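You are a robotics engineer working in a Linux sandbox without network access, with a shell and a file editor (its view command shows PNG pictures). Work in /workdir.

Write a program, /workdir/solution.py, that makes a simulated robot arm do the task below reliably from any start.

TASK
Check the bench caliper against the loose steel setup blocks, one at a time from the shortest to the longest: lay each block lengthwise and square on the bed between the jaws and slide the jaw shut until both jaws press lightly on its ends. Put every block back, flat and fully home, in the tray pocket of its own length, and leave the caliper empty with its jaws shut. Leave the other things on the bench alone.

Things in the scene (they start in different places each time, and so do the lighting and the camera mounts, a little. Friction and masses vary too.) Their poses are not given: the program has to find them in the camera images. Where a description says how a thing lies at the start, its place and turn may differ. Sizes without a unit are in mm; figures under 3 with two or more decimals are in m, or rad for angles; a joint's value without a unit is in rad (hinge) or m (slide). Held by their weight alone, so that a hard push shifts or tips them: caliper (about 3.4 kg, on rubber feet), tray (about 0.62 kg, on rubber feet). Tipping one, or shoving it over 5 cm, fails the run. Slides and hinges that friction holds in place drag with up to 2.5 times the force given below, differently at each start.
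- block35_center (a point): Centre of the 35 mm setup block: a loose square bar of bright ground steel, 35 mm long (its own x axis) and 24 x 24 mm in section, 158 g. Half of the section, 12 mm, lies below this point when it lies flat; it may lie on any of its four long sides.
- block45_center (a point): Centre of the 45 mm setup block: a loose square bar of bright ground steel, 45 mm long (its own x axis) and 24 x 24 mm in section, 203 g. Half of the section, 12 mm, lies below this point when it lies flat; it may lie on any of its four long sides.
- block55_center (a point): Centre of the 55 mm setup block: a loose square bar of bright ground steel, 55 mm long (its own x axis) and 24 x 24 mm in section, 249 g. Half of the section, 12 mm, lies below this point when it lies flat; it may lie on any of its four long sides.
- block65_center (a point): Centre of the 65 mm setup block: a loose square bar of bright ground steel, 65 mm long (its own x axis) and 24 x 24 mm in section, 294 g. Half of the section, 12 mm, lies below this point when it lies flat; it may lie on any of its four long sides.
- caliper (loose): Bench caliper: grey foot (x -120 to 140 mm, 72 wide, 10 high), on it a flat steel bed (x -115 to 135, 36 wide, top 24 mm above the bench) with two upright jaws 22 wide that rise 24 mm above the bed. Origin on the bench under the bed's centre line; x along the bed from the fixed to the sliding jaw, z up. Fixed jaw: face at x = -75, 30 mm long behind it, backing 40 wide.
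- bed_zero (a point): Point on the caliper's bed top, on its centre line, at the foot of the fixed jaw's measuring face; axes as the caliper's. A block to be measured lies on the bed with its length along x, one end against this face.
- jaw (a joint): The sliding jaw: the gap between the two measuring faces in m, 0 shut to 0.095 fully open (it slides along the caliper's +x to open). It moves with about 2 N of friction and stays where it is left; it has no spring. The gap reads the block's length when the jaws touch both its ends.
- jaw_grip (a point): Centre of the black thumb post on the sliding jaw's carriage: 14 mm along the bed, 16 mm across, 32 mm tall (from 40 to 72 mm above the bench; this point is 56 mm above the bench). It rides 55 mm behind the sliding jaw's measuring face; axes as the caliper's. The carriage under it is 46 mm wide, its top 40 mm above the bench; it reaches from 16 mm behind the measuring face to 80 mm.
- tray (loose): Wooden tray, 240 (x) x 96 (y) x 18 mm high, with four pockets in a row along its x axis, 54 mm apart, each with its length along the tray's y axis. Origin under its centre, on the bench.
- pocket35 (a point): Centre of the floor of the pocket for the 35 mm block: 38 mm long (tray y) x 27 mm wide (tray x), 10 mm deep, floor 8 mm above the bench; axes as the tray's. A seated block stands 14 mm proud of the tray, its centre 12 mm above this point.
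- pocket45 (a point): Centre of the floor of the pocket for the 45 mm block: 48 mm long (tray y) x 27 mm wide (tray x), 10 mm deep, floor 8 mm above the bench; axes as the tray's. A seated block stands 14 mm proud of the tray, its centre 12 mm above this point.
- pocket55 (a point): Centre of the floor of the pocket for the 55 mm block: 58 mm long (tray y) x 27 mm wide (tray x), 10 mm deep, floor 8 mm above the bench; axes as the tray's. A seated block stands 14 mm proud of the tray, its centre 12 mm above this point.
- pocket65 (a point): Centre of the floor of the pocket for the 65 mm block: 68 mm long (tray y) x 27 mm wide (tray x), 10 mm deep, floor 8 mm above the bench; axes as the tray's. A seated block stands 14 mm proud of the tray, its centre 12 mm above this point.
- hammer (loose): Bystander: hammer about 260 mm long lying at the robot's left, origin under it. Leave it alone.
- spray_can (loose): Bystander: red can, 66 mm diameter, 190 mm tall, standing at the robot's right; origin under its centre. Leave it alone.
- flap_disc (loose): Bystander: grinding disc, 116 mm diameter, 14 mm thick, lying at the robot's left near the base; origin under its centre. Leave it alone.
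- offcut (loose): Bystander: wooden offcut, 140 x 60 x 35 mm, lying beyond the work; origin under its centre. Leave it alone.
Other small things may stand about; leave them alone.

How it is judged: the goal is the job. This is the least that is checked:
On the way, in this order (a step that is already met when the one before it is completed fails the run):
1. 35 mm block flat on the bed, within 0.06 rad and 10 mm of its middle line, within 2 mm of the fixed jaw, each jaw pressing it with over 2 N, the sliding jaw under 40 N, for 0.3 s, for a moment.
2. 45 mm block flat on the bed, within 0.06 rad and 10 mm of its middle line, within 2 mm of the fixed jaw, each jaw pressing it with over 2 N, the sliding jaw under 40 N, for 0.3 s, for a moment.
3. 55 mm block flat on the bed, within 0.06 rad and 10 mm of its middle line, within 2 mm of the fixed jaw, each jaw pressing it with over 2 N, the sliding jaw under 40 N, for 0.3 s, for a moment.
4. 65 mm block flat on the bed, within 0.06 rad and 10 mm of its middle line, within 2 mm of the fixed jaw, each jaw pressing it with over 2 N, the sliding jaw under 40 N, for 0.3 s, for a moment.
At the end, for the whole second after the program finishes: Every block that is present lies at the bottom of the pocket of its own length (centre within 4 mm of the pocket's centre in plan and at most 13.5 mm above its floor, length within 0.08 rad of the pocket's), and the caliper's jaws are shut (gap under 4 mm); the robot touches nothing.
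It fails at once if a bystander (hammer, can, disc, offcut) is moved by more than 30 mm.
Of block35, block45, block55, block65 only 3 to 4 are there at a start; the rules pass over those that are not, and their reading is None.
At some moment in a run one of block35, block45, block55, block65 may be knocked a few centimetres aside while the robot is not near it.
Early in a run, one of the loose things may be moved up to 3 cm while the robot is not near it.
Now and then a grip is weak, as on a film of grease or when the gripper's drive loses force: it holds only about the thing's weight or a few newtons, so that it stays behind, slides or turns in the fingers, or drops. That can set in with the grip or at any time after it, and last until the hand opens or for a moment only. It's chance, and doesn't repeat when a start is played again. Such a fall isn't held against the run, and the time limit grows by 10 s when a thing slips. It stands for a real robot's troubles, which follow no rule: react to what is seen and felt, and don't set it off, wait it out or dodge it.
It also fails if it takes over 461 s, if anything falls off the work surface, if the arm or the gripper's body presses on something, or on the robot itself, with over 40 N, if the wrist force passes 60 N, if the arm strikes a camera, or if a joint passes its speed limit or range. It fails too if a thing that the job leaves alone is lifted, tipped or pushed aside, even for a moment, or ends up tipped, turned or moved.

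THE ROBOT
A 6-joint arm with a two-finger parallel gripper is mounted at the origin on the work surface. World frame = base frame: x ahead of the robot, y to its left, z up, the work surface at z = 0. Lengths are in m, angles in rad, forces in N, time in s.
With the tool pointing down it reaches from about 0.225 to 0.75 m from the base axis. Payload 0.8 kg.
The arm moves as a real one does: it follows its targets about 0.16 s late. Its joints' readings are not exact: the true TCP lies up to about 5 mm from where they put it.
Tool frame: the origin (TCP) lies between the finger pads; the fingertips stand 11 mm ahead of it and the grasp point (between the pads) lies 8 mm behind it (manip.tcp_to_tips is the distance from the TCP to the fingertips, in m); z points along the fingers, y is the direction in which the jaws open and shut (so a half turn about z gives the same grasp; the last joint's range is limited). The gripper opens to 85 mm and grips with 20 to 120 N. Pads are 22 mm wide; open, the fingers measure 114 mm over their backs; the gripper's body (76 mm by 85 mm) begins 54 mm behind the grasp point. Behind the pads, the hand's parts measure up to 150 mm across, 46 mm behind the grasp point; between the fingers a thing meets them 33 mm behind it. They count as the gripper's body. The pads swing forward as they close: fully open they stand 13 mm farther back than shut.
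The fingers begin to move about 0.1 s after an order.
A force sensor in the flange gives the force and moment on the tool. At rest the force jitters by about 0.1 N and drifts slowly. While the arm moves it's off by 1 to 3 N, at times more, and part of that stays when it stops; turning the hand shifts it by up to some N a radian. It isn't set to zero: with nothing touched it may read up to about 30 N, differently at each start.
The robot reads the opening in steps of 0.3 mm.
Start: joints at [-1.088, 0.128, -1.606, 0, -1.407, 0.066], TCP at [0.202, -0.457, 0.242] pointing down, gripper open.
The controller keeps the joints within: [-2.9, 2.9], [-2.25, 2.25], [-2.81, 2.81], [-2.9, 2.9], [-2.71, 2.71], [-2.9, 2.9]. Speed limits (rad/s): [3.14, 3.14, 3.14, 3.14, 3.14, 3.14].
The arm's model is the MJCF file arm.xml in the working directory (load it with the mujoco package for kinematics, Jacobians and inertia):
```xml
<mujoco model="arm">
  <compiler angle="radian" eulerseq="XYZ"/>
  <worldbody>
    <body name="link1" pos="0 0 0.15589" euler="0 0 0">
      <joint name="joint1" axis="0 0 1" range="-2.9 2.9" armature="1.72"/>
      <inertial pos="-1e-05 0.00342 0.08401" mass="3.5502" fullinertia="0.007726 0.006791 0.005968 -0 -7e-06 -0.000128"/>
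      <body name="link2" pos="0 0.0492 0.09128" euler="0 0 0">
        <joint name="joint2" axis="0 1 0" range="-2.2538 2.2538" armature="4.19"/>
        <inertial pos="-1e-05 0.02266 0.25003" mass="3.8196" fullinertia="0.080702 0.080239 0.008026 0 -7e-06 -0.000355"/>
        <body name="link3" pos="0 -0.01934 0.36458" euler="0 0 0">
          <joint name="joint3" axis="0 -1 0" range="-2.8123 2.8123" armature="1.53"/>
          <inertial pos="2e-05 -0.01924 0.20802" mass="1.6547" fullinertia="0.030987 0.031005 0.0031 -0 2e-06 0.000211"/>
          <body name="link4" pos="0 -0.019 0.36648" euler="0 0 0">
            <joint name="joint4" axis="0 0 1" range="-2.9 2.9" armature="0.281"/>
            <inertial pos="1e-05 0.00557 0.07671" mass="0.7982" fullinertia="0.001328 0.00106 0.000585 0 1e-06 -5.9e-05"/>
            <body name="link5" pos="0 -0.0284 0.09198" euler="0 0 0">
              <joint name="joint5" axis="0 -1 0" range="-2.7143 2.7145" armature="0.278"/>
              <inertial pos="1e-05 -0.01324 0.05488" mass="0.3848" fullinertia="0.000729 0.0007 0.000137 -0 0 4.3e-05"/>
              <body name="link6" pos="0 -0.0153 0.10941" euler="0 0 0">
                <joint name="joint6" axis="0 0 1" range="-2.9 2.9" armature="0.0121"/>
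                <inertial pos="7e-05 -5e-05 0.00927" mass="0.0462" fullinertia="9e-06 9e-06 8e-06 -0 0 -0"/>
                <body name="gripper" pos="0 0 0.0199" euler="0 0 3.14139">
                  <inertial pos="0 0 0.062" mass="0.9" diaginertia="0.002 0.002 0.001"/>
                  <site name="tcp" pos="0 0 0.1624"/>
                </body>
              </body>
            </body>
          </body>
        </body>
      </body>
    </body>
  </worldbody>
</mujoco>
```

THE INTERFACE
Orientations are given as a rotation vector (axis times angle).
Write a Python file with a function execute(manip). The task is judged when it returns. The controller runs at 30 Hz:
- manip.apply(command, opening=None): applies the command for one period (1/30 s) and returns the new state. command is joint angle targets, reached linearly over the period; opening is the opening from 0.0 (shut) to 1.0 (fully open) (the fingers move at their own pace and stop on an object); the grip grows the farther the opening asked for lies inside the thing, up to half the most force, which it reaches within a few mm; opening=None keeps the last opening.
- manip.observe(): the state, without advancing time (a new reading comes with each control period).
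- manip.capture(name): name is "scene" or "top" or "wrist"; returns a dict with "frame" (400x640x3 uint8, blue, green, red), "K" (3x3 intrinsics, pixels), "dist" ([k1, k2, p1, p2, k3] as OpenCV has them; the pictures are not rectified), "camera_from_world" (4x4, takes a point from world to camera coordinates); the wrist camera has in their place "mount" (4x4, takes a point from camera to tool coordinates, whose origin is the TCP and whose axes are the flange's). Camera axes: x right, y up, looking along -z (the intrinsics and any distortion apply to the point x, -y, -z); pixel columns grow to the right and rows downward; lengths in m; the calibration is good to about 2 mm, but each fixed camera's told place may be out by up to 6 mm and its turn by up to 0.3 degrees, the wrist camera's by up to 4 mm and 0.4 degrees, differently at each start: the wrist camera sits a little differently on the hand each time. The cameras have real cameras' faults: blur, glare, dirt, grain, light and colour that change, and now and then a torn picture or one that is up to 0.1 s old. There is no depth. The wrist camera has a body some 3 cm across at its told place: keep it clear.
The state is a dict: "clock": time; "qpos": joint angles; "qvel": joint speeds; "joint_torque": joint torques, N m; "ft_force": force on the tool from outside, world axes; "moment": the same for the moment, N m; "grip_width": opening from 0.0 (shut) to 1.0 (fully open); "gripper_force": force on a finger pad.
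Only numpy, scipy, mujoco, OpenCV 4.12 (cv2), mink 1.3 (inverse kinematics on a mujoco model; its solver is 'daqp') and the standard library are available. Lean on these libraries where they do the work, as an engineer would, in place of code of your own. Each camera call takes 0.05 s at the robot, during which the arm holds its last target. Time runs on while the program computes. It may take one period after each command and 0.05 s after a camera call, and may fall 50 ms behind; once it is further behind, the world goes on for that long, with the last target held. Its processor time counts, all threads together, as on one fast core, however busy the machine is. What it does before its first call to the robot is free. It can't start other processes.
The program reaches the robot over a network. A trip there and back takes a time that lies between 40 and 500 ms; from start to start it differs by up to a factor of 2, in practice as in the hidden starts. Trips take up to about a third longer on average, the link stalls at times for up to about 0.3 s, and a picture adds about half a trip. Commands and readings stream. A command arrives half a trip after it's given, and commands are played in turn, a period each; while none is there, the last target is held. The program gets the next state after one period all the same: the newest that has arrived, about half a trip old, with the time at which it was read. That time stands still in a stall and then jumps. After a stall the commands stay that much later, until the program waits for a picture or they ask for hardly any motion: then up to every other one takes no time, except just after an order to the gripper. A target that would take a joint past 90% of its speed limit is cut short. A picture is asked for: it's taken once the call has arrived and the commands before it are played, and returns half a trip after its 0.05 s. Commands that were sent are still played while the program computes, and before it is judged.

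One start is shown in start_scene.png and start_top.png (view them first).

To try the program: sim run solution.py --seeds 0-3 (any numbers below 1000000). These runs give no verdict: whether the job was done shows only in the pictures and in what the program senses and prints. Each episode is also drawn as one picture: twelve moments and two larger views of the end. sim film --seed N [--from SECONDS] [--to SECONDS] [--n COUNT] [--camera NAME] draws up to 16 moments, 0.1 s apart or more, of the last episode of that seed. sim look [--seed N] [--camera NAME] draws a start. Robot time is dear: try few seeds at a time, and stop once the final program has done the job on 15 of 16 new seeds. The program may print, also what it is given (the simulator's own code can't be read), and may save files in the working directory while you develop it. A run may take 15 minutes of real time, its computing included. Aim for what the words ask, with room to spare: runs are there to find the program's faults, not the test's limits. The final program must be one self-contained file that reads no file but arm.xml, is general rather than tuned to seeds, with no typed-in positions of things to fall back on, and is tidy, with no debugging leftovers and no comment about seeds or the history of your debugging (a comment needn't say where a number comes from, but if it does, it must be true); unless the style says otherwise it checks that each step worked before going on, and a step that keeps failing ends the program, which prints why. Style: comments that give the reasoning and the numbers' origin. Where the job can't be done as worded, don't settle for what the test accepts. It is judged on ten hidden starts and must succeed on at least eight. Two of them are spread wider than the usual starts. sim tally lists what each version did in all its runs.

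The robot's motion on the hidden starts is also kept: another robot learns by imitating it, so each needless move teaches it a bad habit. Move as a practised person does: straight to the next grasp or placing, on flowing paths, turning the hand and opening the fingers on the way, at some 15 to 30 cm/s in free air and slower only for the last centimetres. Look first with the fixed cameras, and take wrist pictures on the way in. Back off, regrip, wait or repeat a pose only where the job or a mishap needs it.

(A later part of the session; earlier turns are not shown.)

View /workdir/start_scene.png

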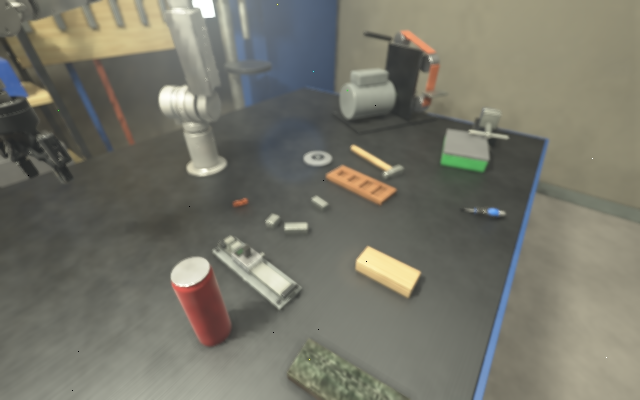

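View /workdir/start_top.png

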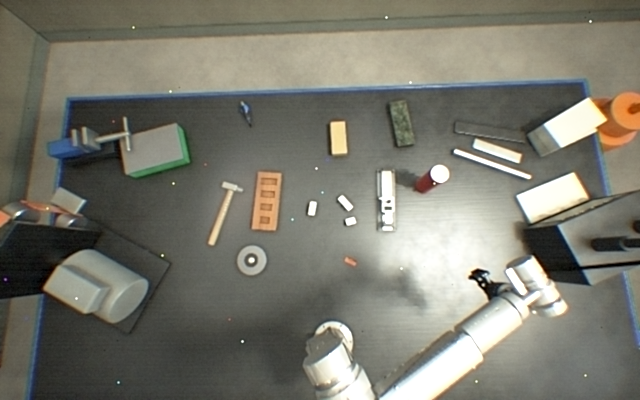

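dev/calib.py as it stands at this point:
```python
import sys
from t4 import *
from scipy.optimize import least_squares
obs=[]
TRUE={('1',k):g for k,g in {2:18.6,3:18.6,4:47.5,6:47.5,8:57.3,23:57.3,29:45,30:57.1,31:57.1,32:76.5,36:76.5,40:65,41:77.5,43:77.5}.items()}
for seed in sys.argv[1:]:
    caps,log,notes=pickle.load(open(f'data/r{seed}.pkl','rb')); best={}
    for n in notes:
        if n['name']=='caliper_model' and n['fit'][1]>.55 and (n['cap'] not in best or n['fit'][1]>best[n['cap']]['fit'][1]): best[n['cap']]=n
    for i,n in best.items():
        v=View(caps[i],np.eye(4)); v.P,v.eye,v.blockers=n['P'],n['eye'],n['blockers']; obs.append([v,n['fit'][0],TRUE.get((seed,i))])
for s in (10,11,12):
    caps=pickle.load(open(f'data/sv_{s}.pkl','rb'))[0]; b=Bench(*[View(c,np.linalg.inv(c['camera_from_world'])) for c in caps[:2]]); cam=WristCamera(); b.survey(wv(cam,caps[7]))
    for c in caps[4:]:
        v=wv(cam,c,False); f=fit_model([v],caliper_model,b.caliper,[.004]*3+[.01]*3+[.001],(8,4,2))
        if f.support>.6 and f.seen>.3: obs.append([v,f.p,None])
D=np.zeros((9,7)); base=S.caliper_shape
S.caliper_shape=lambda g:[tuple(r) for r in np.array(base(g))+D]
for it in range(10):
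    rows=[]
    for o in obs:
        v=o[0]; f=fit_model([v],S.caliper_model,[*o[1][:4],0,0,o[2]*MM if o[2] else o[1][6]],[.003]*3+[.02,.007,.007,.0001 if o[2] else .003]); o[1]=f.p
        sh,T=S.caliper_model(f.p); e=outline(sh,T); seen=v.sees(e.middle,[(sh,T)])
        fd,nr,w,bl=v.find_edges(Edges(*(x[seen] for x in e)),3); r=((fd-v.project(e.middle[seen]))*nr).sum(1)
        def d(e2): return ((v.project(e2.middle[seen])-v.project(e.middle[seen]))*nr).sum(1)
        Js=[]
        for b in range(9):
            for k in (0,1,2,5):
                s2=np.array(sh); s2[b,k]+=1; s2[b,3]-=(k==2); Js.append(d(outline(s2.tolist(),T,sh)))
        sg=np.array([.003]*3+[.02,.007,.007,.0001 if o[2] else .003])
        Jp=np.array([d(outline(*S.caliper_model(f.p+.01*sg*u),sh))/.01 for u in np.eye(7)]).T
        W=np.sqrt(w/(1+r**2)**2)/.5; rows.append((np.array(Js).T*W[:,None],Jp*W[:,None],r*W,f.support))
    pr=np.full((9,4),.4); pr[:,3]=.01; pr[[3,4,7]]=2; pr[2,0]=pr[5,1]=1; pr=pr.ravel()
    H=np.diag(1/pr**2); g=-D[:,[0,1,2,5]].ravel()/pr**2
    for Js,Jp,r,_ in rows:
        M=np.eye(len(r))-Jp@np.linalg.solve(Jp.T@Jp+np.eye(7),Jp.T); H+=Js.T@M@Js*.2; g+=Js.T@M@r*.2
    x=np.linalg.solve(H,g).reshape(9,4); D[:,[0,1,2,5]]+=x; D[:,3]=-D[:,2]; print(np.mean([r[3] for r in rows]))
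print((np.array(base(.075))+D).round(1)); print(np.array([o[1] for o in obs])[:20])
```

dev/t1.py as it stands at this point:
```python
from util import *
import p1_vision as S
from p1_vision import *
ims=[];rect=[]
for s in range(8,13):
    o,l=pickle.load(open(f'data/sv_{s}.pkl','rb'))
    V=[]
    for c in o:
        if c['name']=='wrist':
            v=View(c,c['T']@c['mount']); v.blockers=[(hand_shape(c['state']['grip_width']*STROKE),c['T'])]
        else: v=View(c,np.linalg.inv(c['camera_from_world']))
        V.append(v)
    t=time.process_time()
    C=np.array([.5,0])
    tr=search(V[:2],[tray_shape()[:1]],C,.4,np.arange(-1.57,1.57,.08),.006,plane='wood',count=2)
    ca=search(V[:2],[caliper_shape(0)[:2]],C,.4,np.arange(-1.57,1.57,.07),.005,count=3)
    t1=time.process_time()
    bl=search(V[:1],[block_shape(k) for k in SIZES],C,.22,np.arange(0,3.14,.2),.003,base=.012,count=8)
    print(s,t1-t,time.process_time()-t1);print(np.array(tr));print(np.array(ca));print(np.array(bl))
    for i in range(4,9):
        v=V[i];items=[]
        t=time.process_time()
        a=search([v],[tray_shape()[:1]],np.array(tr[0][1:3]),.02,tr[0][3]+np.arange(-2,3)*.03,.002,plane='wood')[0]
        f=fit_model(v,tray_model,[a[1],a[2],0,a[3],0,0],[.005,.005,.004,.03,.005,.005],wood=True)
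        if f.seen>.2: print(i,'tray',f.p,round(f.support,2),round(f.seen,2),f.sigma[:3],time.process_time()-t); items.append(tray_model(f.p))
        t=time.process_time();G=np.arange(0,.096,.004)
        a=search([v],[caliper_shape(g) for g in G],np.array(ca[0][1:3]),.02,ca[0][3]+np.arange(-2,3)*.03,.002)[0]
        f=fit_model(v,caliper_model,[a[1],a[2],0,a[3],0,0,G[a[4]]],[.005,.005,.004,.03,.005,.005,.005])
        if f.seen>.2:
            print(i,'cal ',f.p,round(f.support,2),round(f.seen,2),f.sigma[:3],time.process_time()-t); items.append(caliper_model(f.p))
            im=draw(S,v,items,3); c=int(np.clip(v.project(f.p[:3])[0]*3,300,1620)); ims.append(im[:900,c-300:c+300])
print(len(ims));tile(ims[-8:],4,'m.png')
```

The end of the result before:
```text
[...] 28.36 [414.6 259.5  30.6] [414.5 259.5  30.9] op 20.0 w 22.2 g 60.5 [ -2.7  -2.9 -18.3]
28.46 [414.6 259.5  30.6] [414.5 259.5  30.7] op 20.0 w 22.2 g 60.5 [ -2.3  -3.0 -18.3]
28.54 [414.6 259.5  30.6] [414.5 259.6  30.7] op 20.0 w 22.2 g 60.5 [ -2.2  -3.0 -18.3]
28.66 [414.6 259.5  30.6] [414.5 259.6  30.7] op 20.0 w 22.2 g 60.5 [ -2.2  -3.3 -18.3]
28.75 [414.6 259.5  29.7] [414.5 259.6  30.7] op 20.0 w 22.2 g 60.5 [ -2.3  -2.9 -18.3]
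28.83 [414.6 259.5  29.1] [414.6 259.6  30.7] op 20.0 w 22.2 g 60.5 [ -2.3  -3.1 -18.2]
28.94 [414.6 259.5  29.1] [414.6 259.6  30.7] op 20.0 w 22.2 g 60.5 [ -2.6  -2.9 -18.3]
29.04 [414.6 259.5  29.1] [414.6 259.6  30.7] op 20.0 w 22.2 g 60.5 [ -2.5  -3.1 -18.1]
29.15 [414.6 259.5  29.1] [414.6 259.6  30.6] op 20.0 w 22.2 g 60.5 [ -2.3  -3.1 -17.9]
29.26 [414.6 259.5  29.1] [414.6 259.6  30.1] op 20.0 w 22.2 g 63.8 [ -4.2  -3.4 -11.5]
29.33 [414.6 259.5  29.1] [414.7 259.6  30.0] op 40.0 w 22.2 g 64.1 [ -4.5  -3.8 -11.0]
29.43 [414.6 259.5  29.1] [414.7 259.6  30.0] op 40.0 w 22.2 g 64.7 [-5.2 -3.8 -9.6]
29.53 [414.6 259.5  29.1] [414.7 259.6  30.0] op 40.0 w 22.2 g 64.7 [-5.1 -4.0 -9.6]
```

```bash
cd /workdir; python - <<'E'
s=open('dev/calib.py').read()
s=s.replace("TRUE.get((seed,i))])","TRUE.get((seed,i)),{'1':.0004,'2':.0006,'3':-.0001}.get(seed) if i>2 else None])").replace("[v,f.p,None]","[v,f.p,None,None]")
s=s.replace("for seed in sys","TRUE.update({('2',k):g for k,g in {6:58.5,10:58.5,12:58.5,14:78,18:78,20:78,24:0.01}.items()}); TRUE.update({('3',k):g for k,g in {8:59,13:59,15:69,19:69,21:79.3,25:79.3,31:0.01}.items()})\nfor seed in sys",1)
s=s.replace("[*o[1][:4],0,0,o[2]*MM if o[2] else o[1][6]],[.003]*3+","[*o[1][:2],o[3] or o[1][2],o[1][3],0,0,o[2]*MM if o[2] else o[1][6]],[.003,.003,.00005 if o[3] else .003]+").replace("sg=np.array([.003]*3+","sg=np.array([.003,.003,.00005 if o[3] else .003]+")
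s=s.replace("print(np.array([o[1] for o in obs])[:20])","""
for o in obs:
    f=fit_model(o[0],S.caliper_model,[*o[1][:4],0,0,o[1][6]],[.003]*3+[.02,.007,.007,.003]); print(f.p,o[2],o[3],round(o[0].eye[2],2),round(f.support,2))""").replace("fit_model([v],","fit_model(v,").replace(".round(1)); ",".round(1))")
open('dev/calib.py','w').write(s)
E
python dev/calib.py 1 2 3
```

```text
0.7884558707753564
0.827096326055449
0.8361237103168528
0.8383158486960355
0.8398232837003511
0.8400770030084405
0.8405875534744386
0.8407583298311218
0.8410041741048235
0.8414493333984114
[[-119.7  139.7  -35.6   35.6    0.    10.     1. ]
 [-115.   135.   -18.    18.    10.    24.     1. ]
 [ -91.2  -75.4  -11.    11.    24.    48.     1. ]
 [-104.7  -85.5  -18.8   18.8   24.    39.2   -1. ]
 [ 125.2  136.9  -19.    19.    24.    33.3   -1. ]
 [   0.2   15.8  -10.8   10.8   24.    48.     1. ]
 [  17.3   78.6  -21.8   21.8   14.    40.     1. ]
 [  20.9   41.   -18.1   18.1   40.    41.9   -1. ]
 [  48.1   61.5   -7.7    7.7   40.    72.    -1. ]]
[ 0.646   0.1882  0.0046  0.1856 -0.0024  0.0022  0.0174] 18.6 None 0.45 0.81
[ 0.6452  0.191  -0.0009  0.185  -0.0071 -0.0008  0.018 ] 18.6 0.0004 0.24 0.79
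[ 0.6457  0.1908 -0.0006  0.1845 -0.0064  0.0006  0.0468] 47.5 0.0004 0.24 0.77
[ 0.6454  0.1915  0.0003  0.1848 -0.0077  0.0008  0.0475] 47.5 0.0004 0.23 0.9
[ 0.6449  0.1917 -0.0001  0.1824 -0.0079  0.0003  0.0574] 57.3 0.0004 0.17 0.81
[ 0.6453  0.1917 -0.0002  0.185  -0.0068  0.0009  0.0573] 57.3 0.0004 0.24 0.9
[ 0.6439  0.1909 -0.0013  0.1858 -0.0062 -0.0003  0.045 ] 45 0.0004 0.24 0.8
[ 0.6438  0.1908 -0.001   0.1858 -0.002  -0.0028  0.0571] 57.1 0.0004 0.23 0.78
[ 0.6439  0.1909 -0.0012  0.1857 -0.0042 -0.0025  0.0571] 57.1 0.0004 0.23 0.8
[ 0.643   0.1917 -0.001   0.1841 -0.0119 -0.0047  0.0769] 76.5 0.0004 0.17 0.85
[ 0.6438  0.1917 -0.0006  0.1847 -0.0117 -0.0006  0.0766] 76.5 0.0004 0.24 0.91
[ 0.643   0.1907 -0.0013  0.1875 -0.0034 -0.0024  0.0653] 65 0.0004 0.23 0.79
[ 0.6438  0.1907 -0.0006  0.1875  0.001  -0.0017  0.0764] 77.5 0.0004 0.23 0.77
[ 0.6433  0.1915 -0.0001  0.1851 -0.0089 -0.0003  0.0776] 77.5 0.0004 0.23 0.91
[ 0.6424  0.1917 -0.001   0.1868 -0.0103 -0.0003  0.0785] None 0.0004 0.17 0.84
[ 0.6622 -0.1428  0.0111  0.1355 -0.0063  0.003   0.0606] None None 0.45 0.87
[ 0.6597 -0.1471  0.001   0.1326 -0.0074 -0.0056  0.0629] None 0.0006 0.25 0.88
[ 0.6579 -0.146   0.0004  0.1345 -0.0088 -0.008   0.0585] 58.5 0.0006 0.18 0.8
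[ 0.6583 -0.1471  0.001   0.1313 -0.005  -0.0049  0.0585] 58.5 0.0006 0.24 0.87
[ 0.6589 -0.1469  0.0009  0.1346 -0.0053 -0.0066  0.0585] 58.5 0.0006 0.24 0.87
[ 0.6578 -0.1462  0.0002  0.1325 -0.0142 -0.0087  0.0782] 78 0.0006 0.18 0.83
[ 0.6586 -0.1472  0.0013  0.1323 -0.007  -0.0063  0.0779] 78 0.0006 0.24 0.88
[ 0.658  -0.1462  0.0005  0.1337 -0.0086 -0.0086  0.0777] 78 0.0006 0.18 0.8
[ 0.6596 -0.1464  0.0012  0.1336  0.0045 -0.0044  0.0768] None 0.0006 0.24 0.85
[ 0.6591 -0.1466  0.0017  0.1353 -0.0062 -0.0038  0.0002] 0.01 0.0006 0.26 0.84
[0.5531 0.311  0.0024 0.0442 0.0008 0.     0.0066] None None 0.45 0.84
[0.5525 0.3129 0.0002 0.0383 0.006  0.0057 0.0059] None -0.0001 0.24 0.87
[0.5521 0.3121 0.0008 0.0397 0.0065 0.0057 0.0476] None -0.0001 0.19 0.83
[ 0.5518  0.314   0.0002  0.0392 -0.0049  0.0066  0.0478] None -0.0001 0.24 0.92
[ 0.5505  0.3133 -0.0004  0.0374 -0.0112  0.0043  0.059 ] 59 -0.0001 0.17 0.84
[ 0.551   0.3129  0.0006  0.0349 -0.0052  0.0058  0.059 ] 59 -0.0001 0.24 0.91
[ 0.5506  0.313   0.0003  0.0363 -0.0113  0.002   0.0691] 69 -0.0001 0.18 0.84
[ 0.5506  0.3132  0.      0.036  -0.0047  0.0051  0.069 ] 69 -0.0001 0.24 0.92
[ 0.551   0.3128 -0.0007  0.0368 -0.0074  0.0005  0.0791] 79.3 -0.0001 0.17 0.81
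[ 0.5513  0.3132  0.0005  0.0372 -0.0067  0.0055  0.0792] 79.3 -0.0001 0.24 0.93
[ 0.5507  0.3129 -0.0002  0.0357 -0.0101  0.0027  0.0799] None -0.0001 0.18 0.81
[0.5523 0.3127 0.0004 0.0329 0.005  0.007  0.0787] None -0.0001 0.24 0.85
[0.551  0.313  0.0006 0.0378 0.0019 0.0079 0.0006] 0.01 -0.0001 0.26 0.87
[ 0.5707 -0.3123  0.0046 -0.1363  0.0005  0.0086  0.0624] None None 0.37 0.9
[ 0.5706 -0.3129  0.0017 -0.136  -0.0026  0.0054  0.0622] None None 0.26 0.93
[ 0.5732 -0.3073  0.0066 -0.1378 -0.0039  0.0019  0.0609] None None 0.35 0.82
[ 0.4454 -0.2598  0.0027 -0.1829 -0.0082 -0.0115  0.0785] None None 0.37 0.89
[ 0.4475 -0.2594  0.0009 -0.1816 -0.0092 -0.0113  0.0759] None None 0.26 0.84
[ 0.4488 -0.2548  0.0074 -0.1853 -0.0095 -0.0047  0.0767] None None 0.35 0.83
[ 0.598   0.2239  0.0064 -0.1244 -0.0062  0.0033  0.0216] None None 0.35 0.88
[ 0.5975  0.2294  0.0039 -0.126  -0.0075 -0.0068  0.0219] None None 0.26 0.87
```

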